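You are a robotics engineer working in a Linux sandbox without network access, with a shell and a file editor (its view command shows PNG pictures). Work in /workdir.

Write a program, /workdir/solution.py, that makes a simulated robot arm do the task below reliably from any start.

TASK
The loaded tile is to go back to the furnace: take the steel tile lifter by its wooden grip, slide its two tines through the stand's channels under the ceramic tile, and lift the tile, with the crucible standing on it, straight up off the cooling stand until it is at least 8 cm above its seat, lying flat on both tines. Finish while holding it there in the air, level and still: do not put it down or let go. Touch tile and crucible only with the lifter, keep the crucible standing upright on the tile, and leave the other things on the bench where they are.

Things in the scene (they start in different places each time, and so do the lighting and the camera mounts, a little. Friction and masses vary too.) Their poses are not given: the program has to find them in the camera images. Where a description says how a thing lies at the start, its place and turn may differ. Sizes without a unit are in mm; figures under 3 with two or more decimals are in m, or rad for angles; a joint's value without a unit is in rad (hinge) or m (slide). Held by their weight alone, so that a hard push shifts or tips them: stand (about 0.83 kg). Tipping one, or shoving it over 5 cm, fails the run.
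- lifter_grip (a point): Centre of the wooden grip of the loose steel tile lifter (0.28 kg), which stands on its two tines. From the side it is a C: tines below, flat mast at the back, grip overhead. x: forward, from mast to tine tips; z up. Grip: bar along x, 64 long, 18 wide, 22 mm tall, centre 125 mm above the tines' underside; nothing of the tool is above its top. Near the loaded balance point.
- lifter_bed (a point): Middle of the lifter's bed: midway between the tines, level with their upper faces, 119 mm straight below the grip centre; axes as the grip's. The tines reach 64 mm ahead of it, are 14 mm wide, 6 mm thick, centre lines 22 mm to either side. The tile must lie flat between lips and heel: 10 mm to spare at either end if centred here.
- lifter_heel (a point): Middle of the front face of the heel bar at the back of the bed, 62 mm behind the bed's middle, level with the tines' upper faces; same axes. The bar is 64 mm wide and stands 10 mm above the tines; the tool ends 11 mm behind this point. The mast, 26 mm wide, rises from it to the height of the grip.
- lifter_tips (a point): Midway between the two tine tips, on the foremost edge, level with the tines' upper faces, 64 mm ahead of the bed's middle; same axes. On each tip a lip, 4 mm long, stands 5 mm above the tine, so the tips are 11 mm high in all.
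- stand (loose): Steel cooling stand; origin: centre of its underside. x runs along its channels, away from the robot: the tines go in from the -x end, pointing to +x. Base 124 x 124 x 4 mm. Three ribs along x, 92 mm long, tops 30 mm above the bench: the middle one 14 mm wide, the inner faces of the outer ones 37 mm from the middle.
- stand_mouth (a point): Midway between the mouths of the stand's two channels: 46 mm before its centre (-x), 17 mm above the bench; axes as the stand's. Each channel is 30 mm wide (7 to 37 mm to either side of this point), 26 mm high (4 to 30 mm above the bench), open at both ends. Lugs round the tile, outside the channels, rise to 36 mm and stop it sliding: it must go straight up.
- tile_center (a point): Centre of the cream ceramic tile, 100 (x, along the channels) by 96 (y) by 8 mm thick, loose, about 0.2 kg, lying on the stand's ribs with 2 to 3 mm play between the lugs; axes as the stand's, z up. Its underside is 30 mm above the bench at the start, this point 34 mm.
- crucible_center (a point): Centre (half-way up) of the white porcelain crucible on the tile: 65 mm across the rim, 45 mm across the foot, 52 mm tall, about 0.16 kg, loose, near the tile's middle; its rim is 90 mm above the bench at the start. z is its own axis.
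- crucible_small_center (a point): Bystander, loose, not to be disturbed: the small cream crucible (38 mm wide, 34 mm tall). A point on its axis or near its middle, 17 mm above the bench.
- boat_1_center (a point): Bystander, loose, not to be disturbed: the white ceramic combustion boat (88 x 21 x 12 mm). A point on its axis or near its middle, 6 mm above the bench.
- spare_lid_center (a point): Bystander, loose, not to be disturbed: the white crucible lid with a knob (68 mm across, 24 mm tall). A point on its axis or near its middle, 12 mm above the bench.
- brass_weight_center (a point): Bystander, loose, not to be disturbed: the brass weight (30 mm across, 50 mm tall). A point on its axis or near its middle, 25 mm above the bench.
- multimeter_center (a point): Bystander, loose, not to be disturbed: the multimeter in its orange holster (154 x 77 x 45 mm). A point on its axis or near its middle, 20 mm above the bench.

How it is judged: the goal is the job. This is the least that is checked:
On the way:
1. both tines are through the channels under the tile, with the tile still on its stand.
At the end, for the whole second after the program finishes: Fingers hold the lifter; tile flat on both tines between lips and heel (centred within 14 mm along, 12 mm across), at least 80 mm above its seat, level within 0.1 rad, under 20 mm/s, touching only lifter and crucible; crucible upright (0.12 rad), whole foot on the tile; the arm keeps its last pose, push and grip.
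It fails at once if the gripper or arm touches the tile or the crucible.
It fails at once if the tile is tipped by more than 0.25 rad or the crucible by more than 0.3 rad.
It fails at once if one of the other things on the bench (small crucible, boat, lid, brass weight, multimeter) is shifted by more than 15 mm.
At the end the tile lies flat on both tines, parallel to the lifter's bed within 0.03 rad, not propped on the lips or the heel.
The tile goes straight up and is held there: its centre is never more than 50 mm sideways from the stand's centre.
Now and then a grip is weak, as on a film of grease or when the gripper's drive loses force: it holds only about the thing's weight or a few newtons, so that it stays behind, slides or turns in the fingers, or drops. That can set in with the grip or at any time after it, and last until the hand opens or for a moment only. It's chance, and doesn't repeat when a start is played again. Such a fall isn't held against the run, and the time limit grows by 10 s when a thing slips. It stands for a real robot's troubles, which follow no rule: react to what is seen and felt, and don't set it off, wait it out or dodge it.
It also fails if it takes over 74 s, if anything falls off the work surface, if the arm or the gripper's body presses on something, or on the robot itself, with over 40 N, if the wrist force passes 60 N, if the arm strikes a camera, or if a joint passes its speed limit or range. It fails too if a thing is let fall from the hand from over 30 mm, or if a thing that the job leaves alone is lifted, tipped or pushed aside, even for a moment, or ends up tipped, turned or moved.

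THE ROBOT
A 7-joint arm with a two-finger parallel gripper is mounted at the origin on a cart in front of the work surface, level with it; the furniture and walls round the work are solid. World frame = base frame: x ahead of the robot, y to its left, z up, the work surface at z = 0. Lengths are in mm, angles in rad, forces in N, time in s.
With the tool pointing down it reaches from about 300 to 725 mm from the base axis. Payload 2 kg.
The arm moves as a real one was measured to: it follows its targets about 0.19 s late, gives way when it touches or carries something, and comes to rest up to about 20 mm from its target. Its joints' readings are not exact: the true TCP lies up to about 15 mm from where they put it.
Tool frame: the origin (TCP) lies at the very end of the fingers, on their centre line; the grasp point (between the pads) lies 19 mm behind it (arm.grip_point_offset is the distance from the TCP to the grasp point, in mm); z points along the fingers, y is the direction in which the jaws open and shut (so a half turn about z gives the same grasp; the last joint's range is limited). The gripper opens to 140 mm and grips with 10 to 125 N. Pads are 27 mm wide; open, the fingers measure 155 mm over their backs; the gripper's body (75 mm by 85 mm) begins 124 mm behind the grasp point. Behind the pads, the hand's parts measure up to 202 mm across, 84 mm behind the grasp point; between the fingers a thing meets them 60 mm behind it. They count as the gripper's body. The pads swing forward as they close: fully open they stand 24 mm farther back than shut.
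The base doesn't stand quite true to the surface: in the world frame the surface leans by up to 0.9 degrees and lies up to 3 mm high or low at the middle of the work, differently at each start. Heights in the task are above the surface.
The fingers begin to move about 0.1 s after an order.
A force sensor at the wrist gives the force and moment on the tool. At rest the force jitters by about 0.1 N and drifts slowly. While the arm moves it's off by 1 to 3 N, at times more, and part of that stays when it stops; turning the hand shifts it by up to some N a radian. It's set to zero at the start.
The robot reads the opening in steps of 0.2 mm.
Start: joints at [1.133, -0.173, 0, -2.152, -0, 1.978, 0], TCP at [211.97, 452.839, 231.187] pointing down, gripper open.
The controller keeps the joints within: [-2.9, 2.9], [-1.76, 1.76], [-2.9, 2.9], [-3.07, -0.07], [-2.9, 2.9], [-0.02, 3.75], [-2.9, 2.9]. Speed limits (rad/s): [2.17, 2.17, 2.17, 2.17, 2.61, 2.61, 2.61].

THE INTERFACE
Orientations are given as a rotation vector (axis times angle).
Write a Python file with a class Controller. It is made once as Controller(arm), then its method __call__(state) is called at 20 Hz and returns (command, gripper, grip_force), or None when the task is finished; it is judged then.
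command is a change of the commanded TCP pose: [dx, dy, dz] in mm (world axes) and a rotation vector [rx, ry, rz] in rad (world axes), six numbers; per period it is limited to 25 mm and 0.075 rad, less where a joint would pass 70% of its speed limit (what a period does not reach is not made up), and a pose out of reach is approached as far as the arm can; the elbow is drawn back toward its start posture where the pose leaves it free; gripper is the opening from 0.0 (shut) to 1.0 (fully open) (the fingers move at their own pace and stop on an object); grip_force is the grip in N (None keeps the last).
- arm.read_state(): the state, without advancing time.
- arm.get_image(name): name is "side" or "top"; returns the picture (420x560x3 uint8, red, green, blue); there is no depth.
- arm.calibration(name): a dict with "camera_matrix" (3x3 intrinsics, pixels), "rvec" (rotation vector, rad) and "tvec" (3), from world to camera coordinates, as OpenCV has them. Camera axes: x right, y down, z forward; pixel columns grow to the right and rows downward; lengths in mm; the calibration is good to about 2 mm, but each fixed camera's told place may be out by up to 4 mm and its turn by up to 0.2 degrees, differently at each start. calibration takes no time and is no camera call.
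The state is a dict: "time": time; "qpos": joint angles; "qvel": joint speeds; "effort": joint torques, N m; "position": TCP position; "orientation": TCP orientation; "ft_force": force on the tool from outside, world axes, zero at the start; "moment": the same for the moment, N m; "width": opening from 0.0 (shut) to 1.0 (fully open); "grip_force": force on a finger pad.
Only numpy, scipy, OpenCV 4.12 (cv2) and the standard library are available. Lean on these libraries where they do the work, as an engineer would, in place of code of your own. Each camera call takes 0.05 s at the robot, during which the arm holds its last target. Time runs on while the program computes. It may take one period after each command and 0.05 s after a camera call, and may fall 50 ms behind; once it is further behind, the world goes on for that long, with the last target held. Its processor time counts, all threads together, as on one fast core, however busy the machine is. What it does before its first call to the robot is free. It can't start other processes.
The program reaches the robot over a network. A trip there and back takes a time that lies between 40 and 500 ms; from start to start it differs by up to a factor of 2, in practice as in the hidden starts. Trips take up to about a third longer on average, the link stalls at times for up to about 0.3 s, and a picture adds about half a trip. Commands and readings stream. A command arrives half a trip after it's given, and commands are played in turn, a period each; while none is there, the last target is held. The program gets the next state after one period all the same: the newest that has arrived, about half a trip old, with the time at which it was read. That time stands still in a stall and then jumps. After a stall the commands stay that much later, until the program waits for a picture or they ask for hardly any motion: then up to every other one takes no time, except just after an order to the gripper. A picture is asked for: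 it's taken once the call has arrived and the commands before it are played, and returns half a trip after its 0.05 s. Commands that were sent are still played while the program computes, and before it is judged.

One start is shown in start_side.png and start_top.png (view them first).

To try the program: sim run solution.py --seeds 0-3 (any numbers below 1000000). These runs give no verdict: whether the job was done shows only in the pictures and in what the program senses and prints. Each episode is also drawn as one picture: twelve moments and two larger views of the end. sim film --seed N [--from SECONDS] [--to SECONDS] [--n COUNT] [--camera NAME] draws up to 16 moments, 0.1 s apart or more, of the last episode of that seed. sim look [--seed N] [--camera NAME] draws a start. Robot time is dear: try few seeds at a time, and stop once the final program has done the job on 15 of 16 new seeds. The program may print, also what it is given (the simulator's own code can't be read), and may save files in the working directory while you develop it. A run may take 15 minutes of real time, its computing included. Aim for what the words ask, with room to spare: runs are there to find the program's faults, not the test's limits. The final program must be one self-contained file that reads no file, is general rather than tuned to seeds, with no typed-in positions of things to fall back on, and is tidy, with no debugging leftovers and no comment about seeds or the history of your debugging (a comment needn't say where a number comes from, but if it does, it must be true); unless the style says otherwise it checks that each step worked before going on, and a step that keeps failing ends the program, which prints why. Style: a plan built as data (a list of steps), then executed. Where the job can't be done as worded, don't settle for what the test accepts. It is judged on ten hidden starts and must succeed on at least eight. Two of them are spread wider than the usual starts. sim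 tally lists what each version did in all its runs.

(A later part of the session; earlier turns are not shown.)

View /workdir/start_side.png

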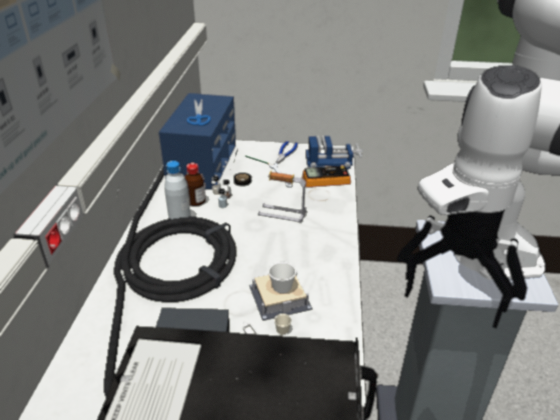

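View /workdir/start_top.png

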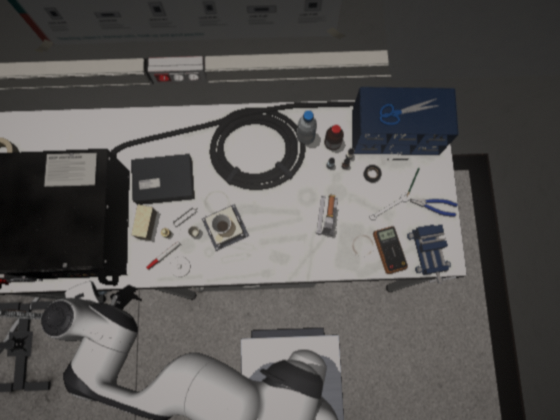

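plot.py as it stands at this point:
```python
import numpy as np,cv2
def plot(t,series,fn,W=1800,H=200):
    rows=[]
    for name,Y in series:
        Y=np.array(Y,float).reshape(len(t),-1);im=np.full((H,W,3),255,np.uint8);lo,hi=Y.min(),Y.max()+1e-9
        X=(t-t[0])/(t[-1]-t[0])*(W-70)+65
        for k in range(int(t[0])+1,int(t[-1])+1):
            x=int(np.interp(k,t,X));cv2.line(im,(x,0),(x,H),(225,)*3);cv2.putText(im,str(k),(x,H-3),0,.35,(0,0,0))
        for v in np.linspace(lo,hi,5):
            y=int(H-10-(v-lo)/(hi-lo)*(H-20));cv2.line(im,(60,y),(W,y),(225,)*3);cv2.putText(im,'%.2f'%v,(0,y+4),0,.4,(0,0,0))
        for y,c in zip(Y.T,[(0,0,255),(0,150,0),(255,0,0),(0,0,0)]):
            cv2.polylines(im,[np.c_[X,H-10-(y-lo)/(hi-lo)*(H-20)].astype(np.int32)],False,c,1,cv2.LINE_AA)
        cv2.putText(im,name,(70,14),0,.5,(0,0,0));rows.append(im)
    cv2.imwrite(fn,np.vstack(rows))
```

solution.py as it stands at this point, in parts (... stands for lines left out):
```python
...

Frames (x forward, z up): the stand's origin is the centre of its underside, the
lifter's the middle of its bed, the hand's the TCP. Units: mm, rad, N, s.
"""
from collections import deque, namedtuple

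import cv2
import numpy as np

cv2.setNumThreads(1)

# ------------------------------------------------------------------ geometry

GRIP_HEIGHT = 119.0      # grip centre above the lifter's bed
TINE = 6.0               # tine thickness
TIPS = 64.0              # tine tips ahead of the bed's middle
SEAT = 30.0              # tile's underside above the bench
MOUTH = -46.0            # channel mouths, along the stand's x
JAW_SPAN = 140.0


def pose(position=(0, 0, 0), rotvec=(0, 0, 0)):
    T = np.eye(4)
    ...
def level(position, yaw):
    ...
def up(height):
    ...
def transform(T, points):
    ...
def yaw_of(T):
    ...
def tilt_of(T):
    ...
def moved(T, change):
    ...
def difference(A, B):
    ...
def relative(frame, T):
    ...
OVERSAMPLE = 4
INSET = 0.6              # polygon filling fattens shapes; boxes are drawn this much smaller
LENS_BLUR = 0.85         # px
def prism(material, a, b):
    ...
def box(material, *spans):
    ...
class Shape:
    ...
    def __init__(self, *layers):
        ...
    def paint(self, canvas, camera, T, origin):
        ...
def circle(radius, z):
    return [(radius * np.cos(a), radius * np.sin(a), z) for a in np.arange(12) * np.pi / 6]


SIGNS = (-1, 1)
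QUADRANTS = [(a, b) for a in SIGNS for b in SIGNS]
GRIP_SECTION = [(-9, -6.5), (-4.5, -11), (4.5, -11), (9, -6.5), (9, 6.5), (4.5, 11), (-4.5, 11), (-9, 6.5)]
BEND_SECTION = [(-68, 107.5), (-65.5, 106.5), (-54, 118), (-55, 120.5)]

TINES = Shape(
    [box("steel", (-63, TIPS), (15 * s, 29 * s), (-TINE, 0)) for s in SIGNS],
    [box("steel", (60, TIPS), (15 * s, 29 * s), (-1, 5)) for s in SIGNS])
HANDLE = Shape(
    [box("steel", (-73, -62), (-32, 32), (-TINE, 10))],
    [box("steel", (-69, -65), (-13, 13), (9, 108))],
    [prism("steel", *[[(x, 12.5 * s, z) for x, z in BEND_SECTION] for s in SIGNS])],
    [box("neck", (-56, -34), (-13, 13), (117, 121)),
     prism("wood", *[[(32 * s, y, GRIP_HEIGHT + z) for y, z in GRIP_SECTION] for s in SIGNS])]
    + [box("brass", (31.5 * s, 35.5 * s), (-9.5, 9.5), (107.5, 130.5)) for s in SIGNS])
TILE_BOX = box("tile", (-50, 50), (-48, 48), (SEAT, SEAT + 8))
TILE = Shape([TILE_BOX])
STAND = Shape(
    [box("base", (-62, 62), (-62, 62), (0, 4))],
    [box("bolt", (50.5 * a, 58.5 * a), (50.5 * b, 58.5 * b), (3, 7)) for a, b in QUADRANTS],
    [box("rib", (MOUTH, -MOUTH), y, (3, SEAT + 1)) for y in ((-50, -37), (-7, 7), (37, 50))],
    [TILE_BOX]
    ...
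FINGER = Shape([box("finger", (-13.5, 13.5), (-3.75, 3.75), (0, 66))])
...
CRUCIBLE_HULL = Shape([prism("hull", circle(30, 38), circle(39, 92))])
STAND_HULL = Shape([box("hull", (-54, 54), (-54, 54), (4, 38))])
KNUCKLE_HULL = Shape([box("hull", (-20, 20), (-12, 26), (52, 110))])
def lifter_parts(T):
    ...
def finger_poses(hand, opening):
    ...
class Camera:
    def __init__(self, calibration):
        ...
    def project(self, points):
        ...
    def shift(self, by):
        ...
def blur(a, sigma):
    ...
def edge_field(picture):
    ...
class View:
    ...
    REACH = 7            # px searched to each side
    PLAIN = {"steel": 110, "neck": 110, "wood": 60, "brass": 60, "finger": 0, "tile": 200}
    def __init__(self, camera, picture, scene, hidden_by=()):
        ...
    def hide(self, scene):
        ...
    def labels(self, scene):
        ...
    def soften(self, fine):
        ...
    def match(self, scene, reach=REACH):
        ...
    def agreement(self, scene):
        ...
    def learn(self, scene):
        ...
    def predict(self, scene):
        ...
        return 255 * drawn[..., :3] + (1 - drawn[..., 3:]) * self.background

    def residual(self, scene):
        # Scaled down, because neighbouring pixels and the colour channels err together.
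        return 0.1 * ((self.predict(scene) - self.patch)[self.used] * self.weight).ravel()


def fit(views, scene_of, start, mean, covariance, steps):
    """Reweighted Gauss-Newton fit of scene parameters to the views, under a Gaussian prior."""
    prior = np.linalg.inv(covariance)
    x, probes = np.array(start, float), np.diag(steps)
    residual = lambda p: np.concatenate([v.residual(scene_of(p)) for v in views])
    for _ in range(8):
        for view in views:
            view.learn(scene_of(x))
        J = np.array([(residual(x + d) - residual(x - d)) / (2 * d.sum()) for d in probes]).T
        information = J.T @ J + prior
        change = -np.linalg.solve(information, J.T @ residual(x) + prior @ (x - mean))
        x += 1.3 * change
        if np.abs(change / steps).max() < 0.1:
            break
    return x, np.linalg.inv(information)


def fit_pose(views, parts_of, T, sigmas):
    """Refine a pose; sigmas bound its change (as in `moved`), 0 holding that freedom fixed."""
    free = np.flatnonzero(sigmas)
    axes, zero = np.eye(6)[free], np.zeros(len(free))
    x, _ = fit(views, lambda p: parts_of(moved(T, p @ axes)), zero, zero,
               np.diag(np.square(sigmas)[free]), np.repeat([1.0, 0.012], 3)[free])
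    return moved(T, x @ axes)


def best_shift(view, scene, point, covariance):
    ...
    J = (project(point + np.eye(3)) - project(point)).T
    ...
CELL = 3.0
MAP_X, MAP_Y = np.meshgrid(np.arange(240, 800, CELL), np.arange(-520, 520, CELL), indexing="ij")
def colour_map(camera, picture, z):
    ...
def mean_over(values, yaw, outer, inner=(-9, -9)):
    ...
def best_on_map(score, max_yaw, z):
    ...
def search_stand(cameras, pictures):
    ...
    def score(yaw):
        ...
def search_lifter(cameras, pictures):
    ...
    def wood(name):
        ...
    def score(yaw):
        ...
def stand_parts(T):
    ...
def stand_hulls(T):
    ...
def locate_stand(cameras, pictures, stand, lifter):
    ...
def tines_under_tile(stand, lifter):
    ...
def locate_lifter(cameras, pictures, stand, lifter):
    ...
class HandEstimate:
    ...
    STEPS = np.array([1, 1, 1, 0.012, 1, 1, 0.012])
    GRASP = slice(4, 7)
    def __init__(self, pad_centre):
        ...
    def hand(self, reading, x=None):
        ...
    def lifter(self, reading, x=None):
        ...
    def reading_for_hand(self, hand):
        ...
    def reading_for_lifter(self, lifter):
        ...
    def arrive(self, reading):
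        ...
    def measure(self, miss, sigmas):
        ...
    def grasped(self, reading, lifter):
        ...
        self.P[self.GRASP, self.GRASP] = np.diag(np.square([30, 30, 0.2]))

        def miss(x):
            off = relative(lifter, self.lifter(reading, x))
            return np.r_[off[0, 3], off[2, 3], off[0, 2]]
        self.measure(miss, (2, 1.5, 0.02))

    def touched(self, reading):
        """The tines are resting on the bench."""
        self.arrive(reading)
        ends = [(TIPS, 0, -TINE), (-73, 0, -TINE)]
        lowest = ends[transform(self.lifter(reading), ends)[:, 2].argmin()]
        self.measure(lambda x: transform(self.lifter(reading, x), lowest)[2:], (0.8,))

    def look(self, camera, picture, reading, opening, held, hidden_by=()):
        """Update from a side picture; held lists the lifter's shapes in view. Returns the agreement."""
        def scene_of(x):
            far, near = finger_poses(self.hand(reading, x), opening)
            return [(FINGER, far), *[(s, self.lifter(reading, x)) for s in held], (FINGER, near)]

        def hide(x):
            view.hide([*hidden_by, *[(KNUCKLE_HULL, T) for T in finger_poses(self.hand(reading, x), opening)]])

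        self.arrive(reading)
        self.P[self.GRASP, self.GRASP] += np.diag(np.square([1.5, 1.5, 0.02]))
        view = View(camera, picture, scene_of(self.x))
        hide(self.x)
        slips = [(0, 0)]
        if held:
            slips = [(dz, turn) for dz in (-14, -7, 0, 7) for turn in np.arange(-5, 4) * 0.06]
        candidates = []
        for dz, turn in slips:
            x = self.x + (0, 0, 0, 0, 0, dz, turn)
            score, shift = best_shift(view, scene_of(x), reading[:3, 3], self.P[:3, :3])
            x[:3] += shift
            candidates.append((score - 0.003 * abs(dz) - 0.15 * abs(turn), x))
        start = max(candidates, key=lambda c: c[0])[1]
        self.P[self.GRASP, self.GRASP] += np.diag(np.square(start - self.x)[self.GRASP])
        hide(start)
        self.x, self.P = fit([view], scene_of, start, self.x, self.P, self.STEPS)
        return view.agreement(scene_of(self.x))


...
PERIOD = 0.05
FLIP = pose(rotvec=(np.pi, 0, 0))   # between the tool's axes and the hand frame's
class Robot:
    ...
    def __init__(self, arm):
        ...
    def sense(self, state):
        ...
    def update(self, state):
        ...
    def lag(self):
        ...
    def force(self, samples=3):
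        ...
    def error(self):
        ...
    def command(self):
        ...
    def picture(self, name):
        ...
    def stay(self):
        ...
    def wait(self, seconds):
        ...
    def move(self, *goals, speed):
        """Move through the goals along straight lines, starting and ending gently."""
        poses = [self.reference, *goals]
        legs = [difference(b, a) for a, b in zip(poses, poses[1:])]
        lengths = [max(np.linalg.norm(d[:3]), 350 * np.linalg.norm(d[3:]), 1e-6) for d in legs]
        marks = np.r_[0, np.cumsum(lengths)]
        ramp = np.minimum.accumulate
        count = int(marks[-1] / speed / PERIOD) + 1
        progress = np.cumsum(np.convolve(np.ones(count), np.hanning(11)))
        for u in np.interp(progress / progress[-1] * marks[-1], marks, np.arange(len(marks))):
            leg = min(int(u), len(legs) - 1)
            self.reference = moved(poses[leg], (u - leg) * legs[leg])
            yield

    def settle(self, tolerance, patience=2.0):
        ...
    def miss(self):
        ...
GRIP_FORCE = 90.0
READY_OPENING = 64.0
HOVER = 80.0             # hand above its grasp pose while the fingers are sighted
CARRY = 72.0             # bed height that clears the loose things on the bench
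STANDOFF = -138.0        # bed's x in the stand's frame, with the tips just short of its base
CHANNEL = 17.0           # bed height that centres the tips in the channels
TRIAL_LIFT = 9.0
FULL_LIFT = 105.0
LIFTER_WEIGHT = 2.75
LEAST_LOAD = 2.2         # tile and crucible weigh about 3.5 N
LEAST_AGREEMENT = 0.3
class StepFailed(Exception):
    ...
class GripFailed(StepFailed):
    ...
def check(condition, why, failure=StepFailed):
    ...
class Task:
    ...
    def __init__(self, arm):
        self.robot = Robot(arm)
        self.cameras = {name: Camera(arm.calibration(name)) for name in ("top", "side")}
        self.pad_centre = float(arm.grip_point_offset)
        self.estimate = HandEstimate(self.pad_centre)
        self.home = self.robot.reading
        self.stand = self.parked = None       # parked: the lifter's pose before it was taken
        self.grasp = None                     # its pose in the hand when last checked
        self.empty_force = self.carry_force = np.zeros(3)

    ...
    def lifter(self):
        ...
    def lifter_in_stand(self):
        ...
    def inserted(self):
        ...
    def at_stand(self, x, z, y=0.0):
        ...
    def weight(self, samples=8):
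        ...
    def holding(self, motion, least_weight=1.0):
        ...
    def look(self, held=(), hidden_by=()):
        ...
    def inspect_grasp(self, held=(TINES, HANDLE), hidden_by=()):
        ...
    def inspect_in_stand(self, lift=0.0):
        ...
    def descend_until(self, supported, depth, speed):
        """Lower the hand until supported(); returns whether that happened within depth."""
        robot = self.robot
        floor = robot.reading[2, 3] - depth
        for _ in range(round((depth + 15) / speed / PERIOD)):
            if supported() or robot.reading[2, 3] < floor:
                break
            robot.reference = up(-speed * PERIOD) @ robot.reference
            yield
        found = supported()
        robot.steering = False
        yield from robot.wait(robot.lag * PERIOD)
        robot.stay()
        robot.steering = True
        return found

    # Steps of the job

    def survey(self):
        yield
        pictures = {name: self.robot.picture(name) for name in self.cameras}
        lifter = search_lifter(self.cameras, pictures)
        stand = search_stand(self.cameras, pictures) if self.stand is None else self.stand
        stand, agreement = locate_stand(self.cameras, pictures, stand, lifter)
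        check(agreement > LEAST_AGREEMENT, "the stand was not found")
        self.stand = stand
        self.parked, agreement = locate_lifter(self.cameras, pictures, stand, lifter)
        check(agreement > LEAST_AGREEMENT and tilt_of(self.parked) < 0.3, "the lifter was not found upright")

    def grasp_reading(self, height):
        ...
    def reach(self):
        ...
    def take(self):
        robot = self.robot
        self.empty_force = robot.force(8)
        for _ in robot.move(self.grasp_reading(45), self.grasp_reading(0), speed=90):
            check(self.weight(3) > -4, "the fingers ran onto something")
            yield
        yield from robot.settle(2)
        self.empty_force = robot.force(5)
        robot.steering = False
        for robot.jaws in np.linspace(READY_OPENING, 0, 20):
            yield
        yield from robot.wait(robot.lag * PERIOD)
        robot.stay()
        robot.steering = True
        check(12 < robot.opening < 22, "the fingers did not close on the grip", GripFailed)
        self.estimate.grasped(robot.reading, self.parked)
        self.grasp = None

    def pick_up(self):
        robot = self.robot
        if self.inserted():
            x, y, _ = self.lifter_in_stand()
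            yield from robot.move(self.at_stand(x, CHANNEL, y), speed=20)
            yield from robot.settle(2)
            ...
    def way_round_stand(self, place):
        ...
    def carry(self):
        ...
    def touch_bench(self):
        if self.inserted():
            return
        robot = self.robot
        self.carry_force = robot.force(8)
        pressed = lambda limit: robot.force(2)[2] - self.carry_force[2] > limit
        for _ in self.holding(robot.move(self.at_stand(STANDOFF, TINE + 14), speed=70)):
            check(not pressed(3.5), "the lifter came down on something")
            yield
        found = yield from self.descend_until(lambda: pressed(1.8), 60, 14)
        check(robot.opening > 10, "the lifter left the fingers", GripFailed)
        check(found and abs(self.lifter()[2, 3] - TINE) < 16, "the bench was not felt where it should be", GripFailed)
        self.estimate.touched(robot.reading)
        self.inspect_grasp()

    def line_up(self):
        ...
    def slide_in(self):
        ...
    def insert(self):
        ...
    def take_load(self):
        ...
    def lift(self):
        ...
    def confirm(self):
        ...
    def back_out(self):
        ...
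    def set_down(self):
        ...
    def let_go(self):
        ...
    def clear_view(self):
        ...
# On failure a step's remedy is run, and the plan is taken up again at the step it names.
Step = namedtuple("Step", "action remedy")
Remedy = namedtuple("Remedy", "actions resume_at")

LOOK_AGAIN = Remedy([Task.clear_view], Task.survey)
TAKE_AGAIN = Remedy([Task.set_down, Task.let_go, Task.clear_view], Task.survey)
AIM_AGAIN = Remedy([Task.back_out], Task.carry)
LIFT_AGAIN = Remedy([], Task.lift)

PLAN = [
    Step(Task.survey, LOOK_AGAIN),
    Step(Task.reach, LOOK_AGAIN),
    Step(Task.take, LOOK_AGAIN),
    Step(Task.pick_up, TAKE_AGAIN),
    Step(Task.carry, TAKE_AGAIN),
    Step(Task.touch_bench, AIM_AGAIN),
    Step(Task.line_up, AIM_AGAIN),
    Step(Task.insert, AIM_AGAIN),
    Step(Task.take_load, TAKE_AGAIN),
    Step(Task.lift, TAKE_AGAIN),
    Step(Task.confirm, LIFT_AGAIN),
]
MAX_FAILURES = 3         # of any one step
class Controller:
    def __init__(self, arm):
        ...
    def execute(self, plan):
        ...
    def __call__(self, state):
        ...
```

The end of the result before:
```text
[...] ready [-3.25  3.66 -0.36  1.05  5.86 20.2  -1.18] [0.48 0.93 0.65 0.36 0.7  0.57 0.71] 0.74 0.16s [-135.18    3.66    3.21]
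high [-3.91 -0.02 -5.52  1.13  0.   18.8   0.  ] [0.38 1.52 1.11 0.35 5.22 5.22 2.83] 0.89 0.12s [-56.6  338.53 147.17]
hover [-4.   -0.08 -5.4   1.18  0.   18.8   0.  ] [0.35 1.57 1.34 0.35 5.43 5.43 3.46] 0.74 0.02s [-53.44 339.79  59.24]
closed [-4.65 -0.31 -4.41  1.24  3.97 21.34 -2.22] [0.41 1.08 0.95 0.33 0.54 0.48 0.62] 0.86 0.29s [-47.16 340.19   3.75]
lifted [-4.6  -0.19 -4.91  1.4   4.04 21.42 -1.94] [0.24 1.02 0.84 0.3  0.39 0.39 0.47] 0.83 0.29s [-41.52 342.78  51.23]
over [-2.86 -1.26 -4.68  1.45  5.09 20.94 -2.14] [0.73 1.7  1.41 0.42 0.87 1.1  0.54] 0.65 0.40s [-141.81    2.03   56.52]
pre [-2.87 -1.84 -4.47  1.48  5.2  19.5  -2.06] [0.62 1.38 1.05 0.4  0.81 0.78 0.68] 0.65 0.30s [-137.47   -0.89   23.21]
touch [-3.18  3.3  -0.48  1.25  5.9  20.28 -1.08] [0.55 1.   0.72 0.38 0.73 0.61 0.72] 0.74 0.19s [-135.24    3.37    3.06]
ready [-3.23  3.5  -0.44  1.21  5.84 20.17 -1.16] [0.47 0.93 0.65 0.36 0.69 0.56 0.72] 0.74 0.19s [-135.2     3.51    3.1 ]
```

```bash
cd /workdir; python3 - <<'E'
s=open('solution.py').read()
def rep(a,b):
    global s
    assert s.count(a)==1,a
    s=s.replace(a,b)
rep('''def fit(views, scene_of, start, mean, covariance, steps):
    """Reweighted Gauss-Newton fit of scene parameters to the views, under a Gaussian prior."""
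    prior = np.linalg.inv(covariance)
    x, probes = np.array(start, float), np.diag(steps)
''','''def fit(views, scene_of, start, mean, covariance, probes):
    """Reweighted Gauss-Newton fit of scene parameters to the views, under a Gaussian prior.

    The rows of probes are finite-difference steps; the views inform only their span."""
    prior, per_probe = np.linalg.inv(covariance), np.linalg.pinv(probes).T
    x = np.array(start, float)
''')
rep('''        J = np.array([(residual(x + d) - residual(x - d)) / (2 * d.sum()) for d in probes]).T
''','''        J = np.array([(residual(x + d) - residual(x - d)) / 2 for d in probes]).T @ per_probe
''')
rep("np.abs(change / steps).max()","np.abs(per_probe @ change).max()")
rep("np.repeat([1.0, 0.012], 3)[free])","np.diag(np.repeat([1.0, 0.012], 3)[free]))")
rep('''        self.x, self.P = fit([view], scene_of, start, self.x, self.P, self.STEPS)
''','''        # One picture says nothing reliable about distance: probe across the line of sight only.
        sight = self.hand(reading)[:3, 3] - (0, 0, 40 * bool(held)) - camera.centre
        probes = block_diag(null_space([sight]).T, np.diag(self.STEPS[3:]))
        self.x, self.P = fit([view], scene_of, start, self.x, self.P, probes)
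''')
rep("import numpy as np\n","import numpy as np\nfrom scipy.linalg import block_diag, null_space\n")
rep("        ramp = np.minimum.accumulate\n","")
rep("LIFT_AGAIN = Remedy([], Task.lift)\n","LIFT_AGAIN = Remedy([], Task.lift)\n")
rep('''    def touched(self, reading):
        """The tines are resting on the bench."""
        self.arrive(reading)
        ends = [(TIPS, 0, -TINE), (-73, 0, -TINE)]
        lowest = ends[transform(self.lifter(reading), ends)[:, 2].argmin()]
        self.measure(lambda x: transform(self.lifter(reading, x), lowest)[2:], (0.8,))
''','''    def touched(self, reading, stand):
        """The tines are resting on the bench, which is the plane z = 0 of the stand."""
        self.arrive(reading)
        ends = [(TIPS, 0, -TINE), (HEEL_END, 0, -TINE)]
        heights = lambda x: transform(relative(stand, self.lifter(reading, x)), ends)[:, 2]
        lower = heights(self.x).argmin()
        self.measure(lambda x: heights(x)[[lower]], (0.5,))
''')
rep("SEAT = 30.0 ","HEEL_END = -73.0         # back of the heel bar\nSEAT = 30.0 ")
rep('box("steel", (-73, -62)','box("steel", (HEEL_END, -62)')
rep("self.estimate.touched(robot.reading)","self.estimate.touched(robot.reading, self.stand)")
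rep("abs(self.lifter()[2, 3] - TINE) < 16","abs(self.lifter_in_stand()[2] - TINE) < 16")
rep('''        self.stand = stand
        self.parked, agreement = locate_lifter(self.cameras, pictures, stand, lifter)
        check(agreement > LEAST_AGREEMENT and tilt_of(self.parked) < 0.3, "the lifter was not found upright")
''','''        lifter, agreement = locate_lifter(self.cameras, pictures, stand, lifter)
        check(agreement > LEAST_AGREEMENT and tilt_of(lifter) < 0.3, "the lifter was not found upright")
        if self.stand is None:
            # The tall mast shows how the bench leans along the channels.
            self.lean = np.clip(0.75 * lifter[:3, 2] @ stand[:3, 0], -0.015, 0.015)
            self.free_spot = lifter
        self.stand, self.parked = stand @ pose(rotvec=(0, self.lean, 0)), lifter
''')
rep('''        self.grasp = None                     # its''','''        self.free_spot = None                 # where it first stood
        self.lean = 0.0
        self.grasp = None                     # its''')
rep('''        robot = self.robot
        if robot.opening < 10:
            return
        robot.reference = robot.reading
        yield from self.descend_until(lambda: self.weight(2) < -1.5 or robot.opening < 10, 160, 30)
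''','''        robot = self.robot
        robot.reference = robot.reading
        yield from robot.wait(robot.lag * PERIOD)
        if robot.opening < 10:
            return
        here = self.lifter_in_stand()
        if self.inserted():
            self.look((HANDLE,), stand_hulls(up(max(here[2] - SEAT, 0)) @ self.stand))
            way = [self.at_stand(here[0], min(here[2], SEAT + 15), here[1])]
        else:
            self.look((TINES, HANDLE))
            spot = level((*self.free_spot[:2, 3], TINE), yaw_of(self.free_spot))
            way = [self.estimate.reading_for_lifter(up(20) @ spot)]
            there = relative(self.stand, spot)[:3, 3]
            if np.hypot(*(there - here)[:2]) > 25:
                corners = [here[:2], *self.way_round_stand(here), *self.way_round_stand(there)[::-1]]
                way[:0] = [self.at_stand(x, CARRY, y) for x, y in corners]
                way.insert(-1, self.estimate.reading_for_lifter(up(CARRY - TINE) @ spot))
        for _ in robot.move(*way, speed=50 if self.inserted() else 130):
            if robot.opening < 10:
                return
            yield
        yield from self.descend_until(lambda: self.weight(2) < -1 or robot.opening < 10, 55, 22)
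''')
open('solution.py','w').write(s)
E
cat > hook.py <<'E'

import pickle, zlib, os
np.set_printoptions(precision=1,suppress=True,linewidth=200)
_C=Controller
LOG=dict(log=[],pics=[],looks=[])
def _wrap(step):
    f=step.action
    def g(t):
        yield from f(t)
        r=t.robot
        print('%5.1f %-11s'%(r.time,f.__name__),'L',t.lifter_in_stand(),'err',-difference(r.reference,r.reading)[:3],'w %.1f'%t.weight(),'x',t.estimate.x*[1,1,1,100,1,1,100],'ag %.2f'%(LOG['looks'][-1]['a'] if LOG['looks'] else 0))
    g.__name__=f.__name__; return g
_map={s.action:_wrap(s) for s in PLAN}
_r=lambda m:Remedy(m.actions,_map[m.resume_at])
PLAN=[Step(_map[s.action],_r(s.remedy)) for s in PLAN]; TAKE_AGAIN=_r(TAKE_AGAIN)
_p=Robot.picture
def _pic(s,n):
    im=_p(s,n); LOG['pics'].append((n,im,s.time)); return im
Robot.picture=_pic
_l=HandEstimate.look
def _look(s,camera,picture,reading,opening,held,hidden_by=()):
    x0,P0,pl=s.x.copy(),s.P.copy(),s.place
    a=_l(s,camera,picture,reading,opening,held,hidden_by)
    LOG['looks'].append(dict(K=camera.K,T=camera.T,pic=len(LOG['pics'])-1,reading=reading,opening=opening,held=len(held),hid=[T for _,T in hidden_by],x0=x0,P0=P0,place=pl,x=s.x.copy(),a=a)); return a
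HandEstimate.look=_look
class Controller(_C):
    def __init__(s,arm):
        LOG['cal']={n:arm.calibration(n) for n in('top','side')}
        s.key='%08x'%zlib.crc32(LOG['cal']['top']['tvec'].tobytes()); _C.__init__(s,arm)
    def __call__(s,st):
        out=_C.__call__(s,st); t=s.task; r=t.robot
        LOG['log'].append((dict(st),r.reference,r.target,t.lifter_in_stand() if t.stand is not None else np.zeros(3)))
        if out is None or (st['time']>72 and len(LOG['log'])%20==0):
            if out is None:
                r.picture('side'); print('KEY',s.key,'trip %.3f'%r.trip,'stand',t.stand[:2,3] if t.stand is not None else 0)
            LOG['stand']=t.stand; os.makedirs('logs',exist_ok=True); pickle.dump(LOG,open('logs/%s.pkl'%s.key,'wb'))
        return out
E
cat > go.sh <<'E'
cat solution.py hook.py $2 > dev.py; sim run dev.py --seeds $1 | tee last.txt
python3 - <<'P'
import re,os
for l in open('last.txt'):
    m=re.match(r'seed (\d+):',l)
    if m:s=m[1]
    m=re.search(r'KEY (\w+)',l)
    if m:os.rename('logs/%s.pkl'%m[1],'logs/s%s.pkl'%s)
P
E
cat > show.py <<'E'
from solution import *;from plot import plot;import pickle,sys
seeds=sys.argv[1:];rows=[]
for sd in seeds:
    d=pickle.load(open('logs/s%s.pkl'%sd,'rb'));o=[]
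    for k in d['looks']:
        cam=Camera(d['cal']['side']);cam.T=k['T'];cam.centre=np.linalg.inv(cam.T)[:3,3];E=HandEstimate(18.8);E.x=k['x']
        im=d['pics'][k['pic']][1];u,v=cam.project(k['reading'][:3,3]-[0,0,45]).astype(int)
        c=cv2.resize(im[v-47:v+47,u-47:u+47,::-1],(282,282),interpolation=cv2.INTER_CUBIC)
        f=finger_poses(E.hand(k['reading']),k['opening'])
        for sh,T in [(FINGER,f[1])]+(lifter_parts(E.lifter(k['reading'])) if k['held'] else []):
            for p in (cam.project(transform(T,sh.corners))-[u-47,v-47]+.5)*3-.5: c[int(np.clip(round(p[1]),0,281)),int(np.clip(round(p[0]),0,281))]=(0,255,0)
        cv2.putText(c,'%s %.1fs %.2f'%(sd,d['pics'][k['pic']][2],k['a']),(3,14),0,.5,(0,0,255));o.append(c)
    o+=[o[0]*0]*(-len(o)%7);rows+=[np.hstack(o[i:i+7]) for i in range(0,len(o),7)]
cv2.imwrite('o2.png',np.vstack(rows))
L=d['log'];g=lambda k:np.array([s[0][k] for s in L]);t=g('time');R=np.array([s[1][:3,3] for s in L]);B=np.array([s[2][:3,3] for s in L])-R;X=np.array([s[3] for s in L])
plot(t,[('lifter in stand',X.clip(-160,140)),('y, z-17',(X[:,1:]-[0,17]).clip(-10,10)),('err',np.clip(g('position')-np.roll(R,6,0),-12,12)),('bias',B),('f',g('ft_force')),('m',g('moment')),('w,gf',np.c_[g('width')*140,g('grip_force')])],'o1.png')
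E
bash go.sh 3 && python3 show.py 3
```

View /workdir/o1.png

View /workdir/o2.png

```text
seed 3: ran (52.64 s, 2.27 s of it while the program computed)
  peaks (forces smoothed over 0.04 s; joint_speed as a share of its limit): {'wrist_N': 6.83, 'joint_speed': 0.2}
  printed:
      0.3 survey      L [-367.2  624.3  134.6] err [0. 0. 0.] w 0.0 x [ 0.   0.   0.   0.   0.  18.8  0. ] ag 0.00
      5.7 reach       L [-53.  348.5  82.1] err [0.2 1.6 0. ] w 0.1 x [-4.9  2.  -3.2 -0.1  0.  18.8  0. ] ag 0.89
      8.9 take        L [-46.1 345.8   5.2] err [-0. -0. -0.] w -0.7 x [-4.9  1.9 -3.2 -0.1 -1.1 17.6 -1.8] ag 0.89
    11.2 s: pick_up failed: the lifter is not seen in the hand
     16.3 survey      L [-375.   625.5  120.8] err [-2.9 -9.6 -4. ] w -0.2 x [-6.7  5.6 -1.4 -0.1  1.4 10.1 -3.3] ag 0.24
     21.3 reach       L [-41.6 347.5  76.2] err [-0.5  1.4 -0.1] w -0.2 x [-6.6  5.7 -1.3 -0.2  1.4 10.1 -3.2] ag 0.87
     24.4 take        L [-44.5 348.6   4.9] err [-0. -0. -0.] w -2.0 x [-6.7  5.8 -1.2 -0.2 -1.  17.1 -1.4] ag 0.87
     26.8 pick_up     L [-44.4 346.7  72.2] err [0.7 0.  0.5] w 2.9 x [-6.5  3.5 -3.   0.3 -0.9 19.8  0.1] ag 0.83
     32.2 carry       L [-133.2   -1.5   72.9] err [ 1.4 -0.5 -0.8] w 2.8 x [-3.   2.3 -0.7  0.4 -1.5 19.3 -0.6] ag 0.68
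     35.4 touch_bench L [-138.5    0.4    6.1] err [-0. -0.  0.] w -0.0 x [-3.5  2.8 -0.8  0.4 -1.7 19.5 -0.5] ag 0.70
     37.8 line_up     L [-137.4   -0.2   18.5] err [ 0.3 -0.1  1.5] w 2.5 x [-3.5  2.8 -0.8  0.4 -1.7 19.5 -0.5] ag 0.70
     44.9 insert      L [ 5.8 -0.7 15.2] err [ 2.5 -0.9 -0.8] w 2.7 x [-3.7  3.  -1.2  0.5 -1.7 18.8 -3.6] ag 0.86
     47.6 take_load   L [ 0.5 -0.3 38.8] err [ 1.7 -0.6 -0.4] w 6.4 x [-3.8  3.4 -1.6  0.6 -2.2 19.5 -3.2] ag 0.84
     50.2 lift        L [ -0.5  -0.8 134.6] err [-0.5 -0.5 -0.4] w 6.4 x [-3.8  3.4 -1.6  0.6 -2.2 19.5 -3.2] ag 0.84
     51.1 confirm     L [ -0.3  -0.3 134.7] err [-0.9 -0.4 -0.4] w 6.5 x [-2.8  3.7 -2.   0.7 -2.6 19.9 -3.2] ag 0.76
    51.1 s: done, holding the tile above its stand.
    KEY 6430a1b6 trip 0.078 stand [ 582.  -171.3]
seed 3 drawn, picture: /workdir/pics/film_23_3.png
1 run
```

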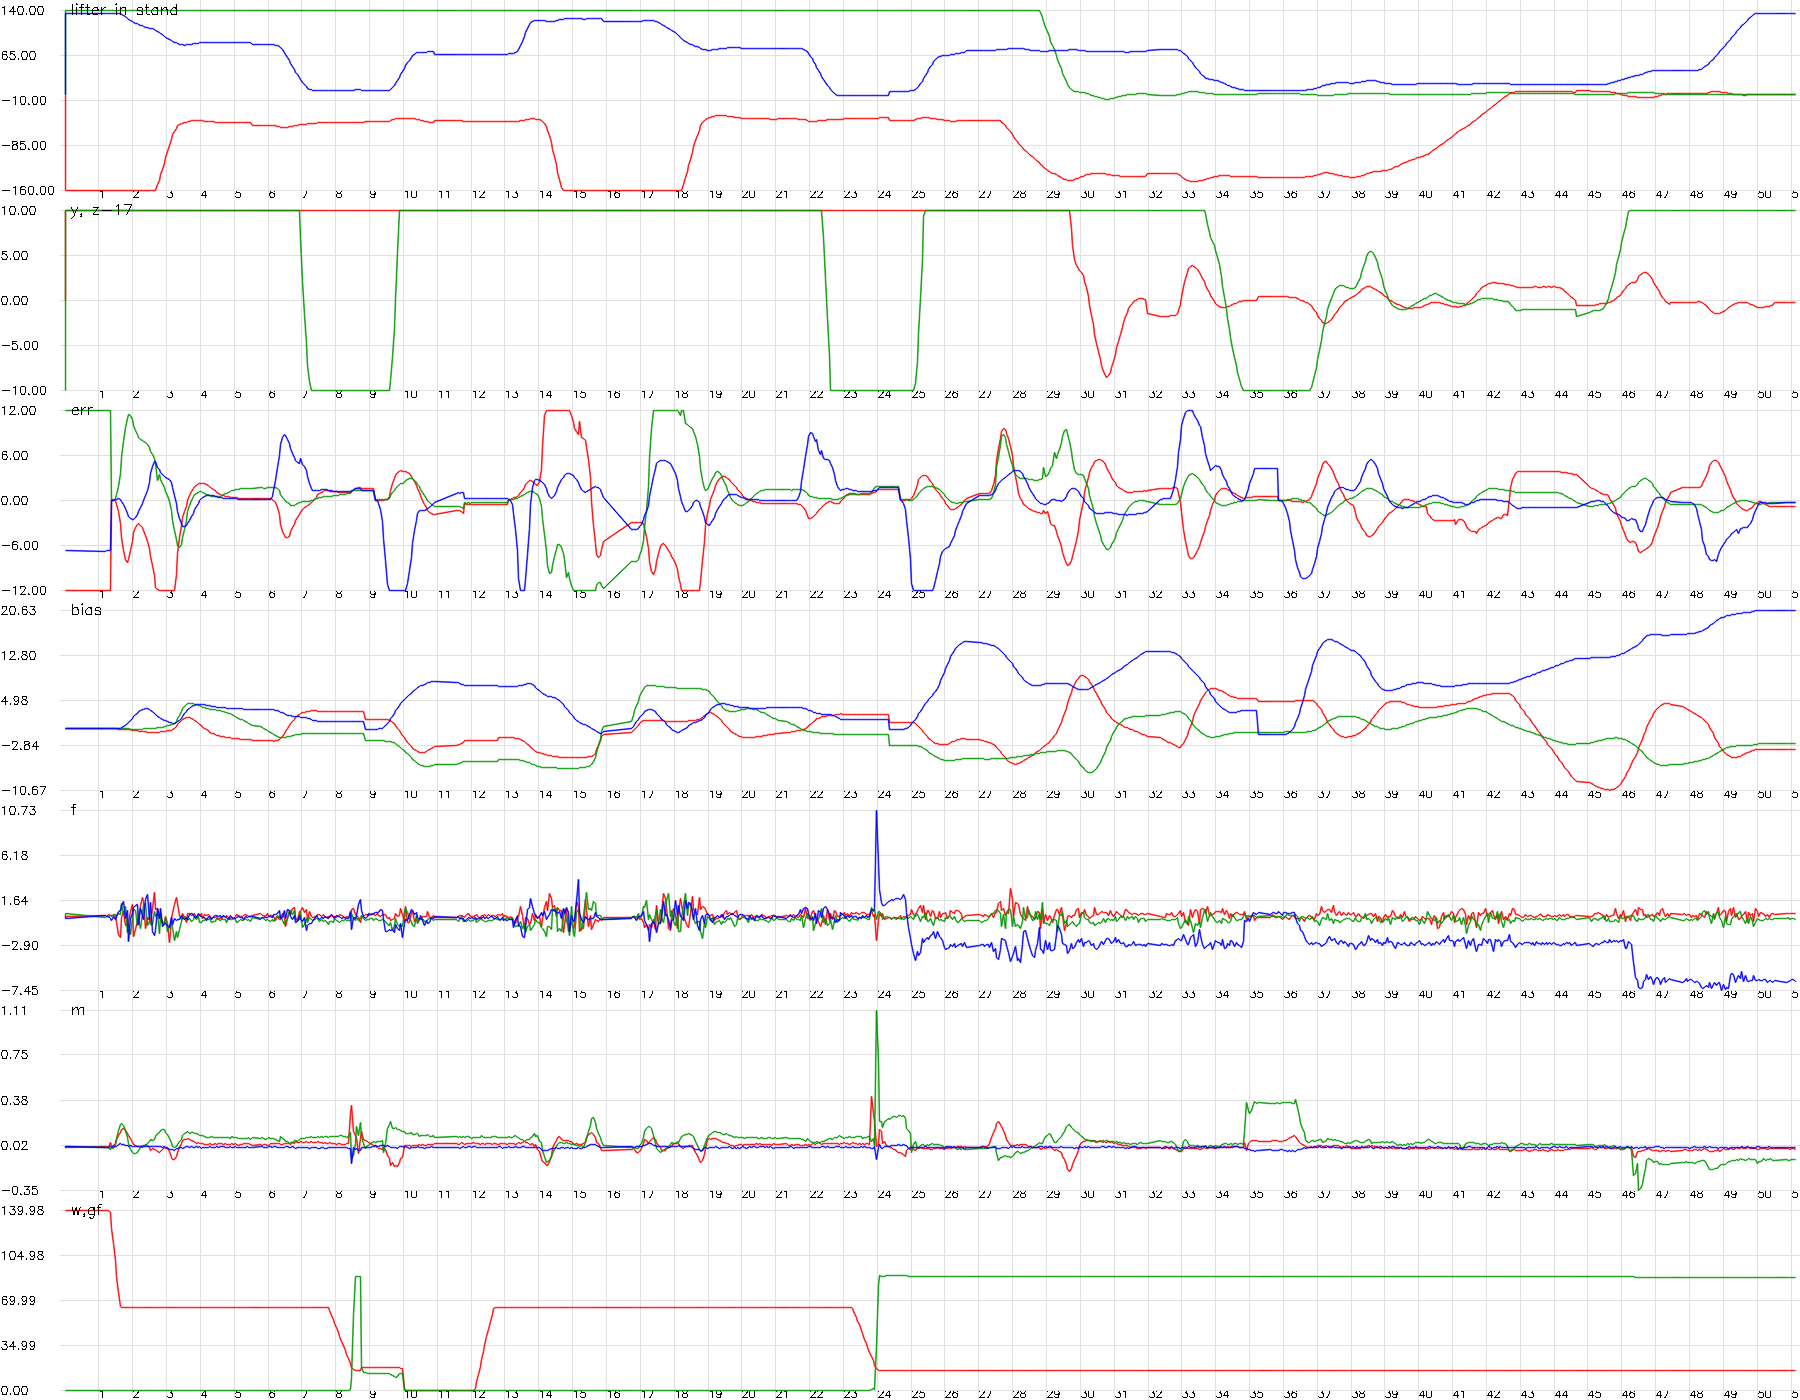

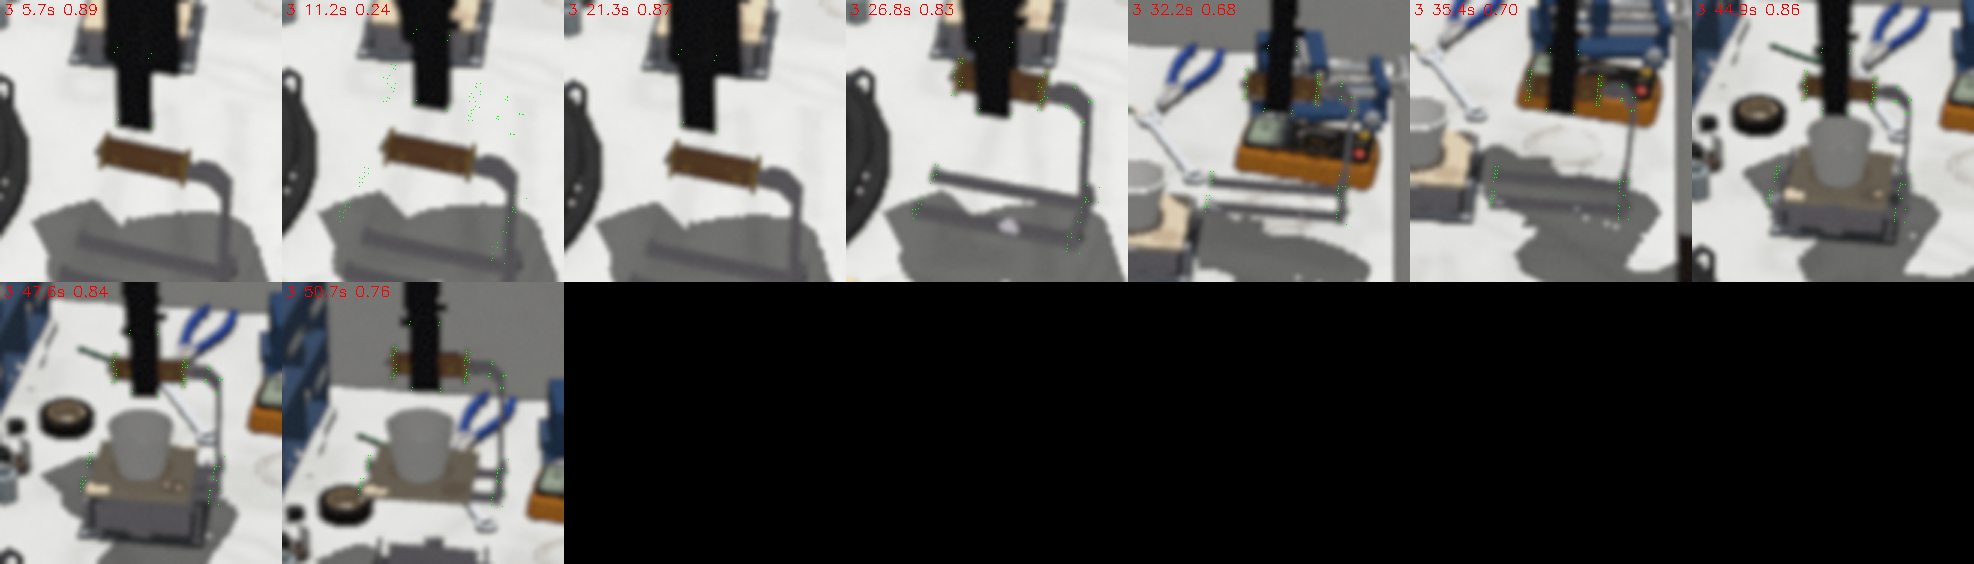

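View /workdir/pics/film_23_3.png

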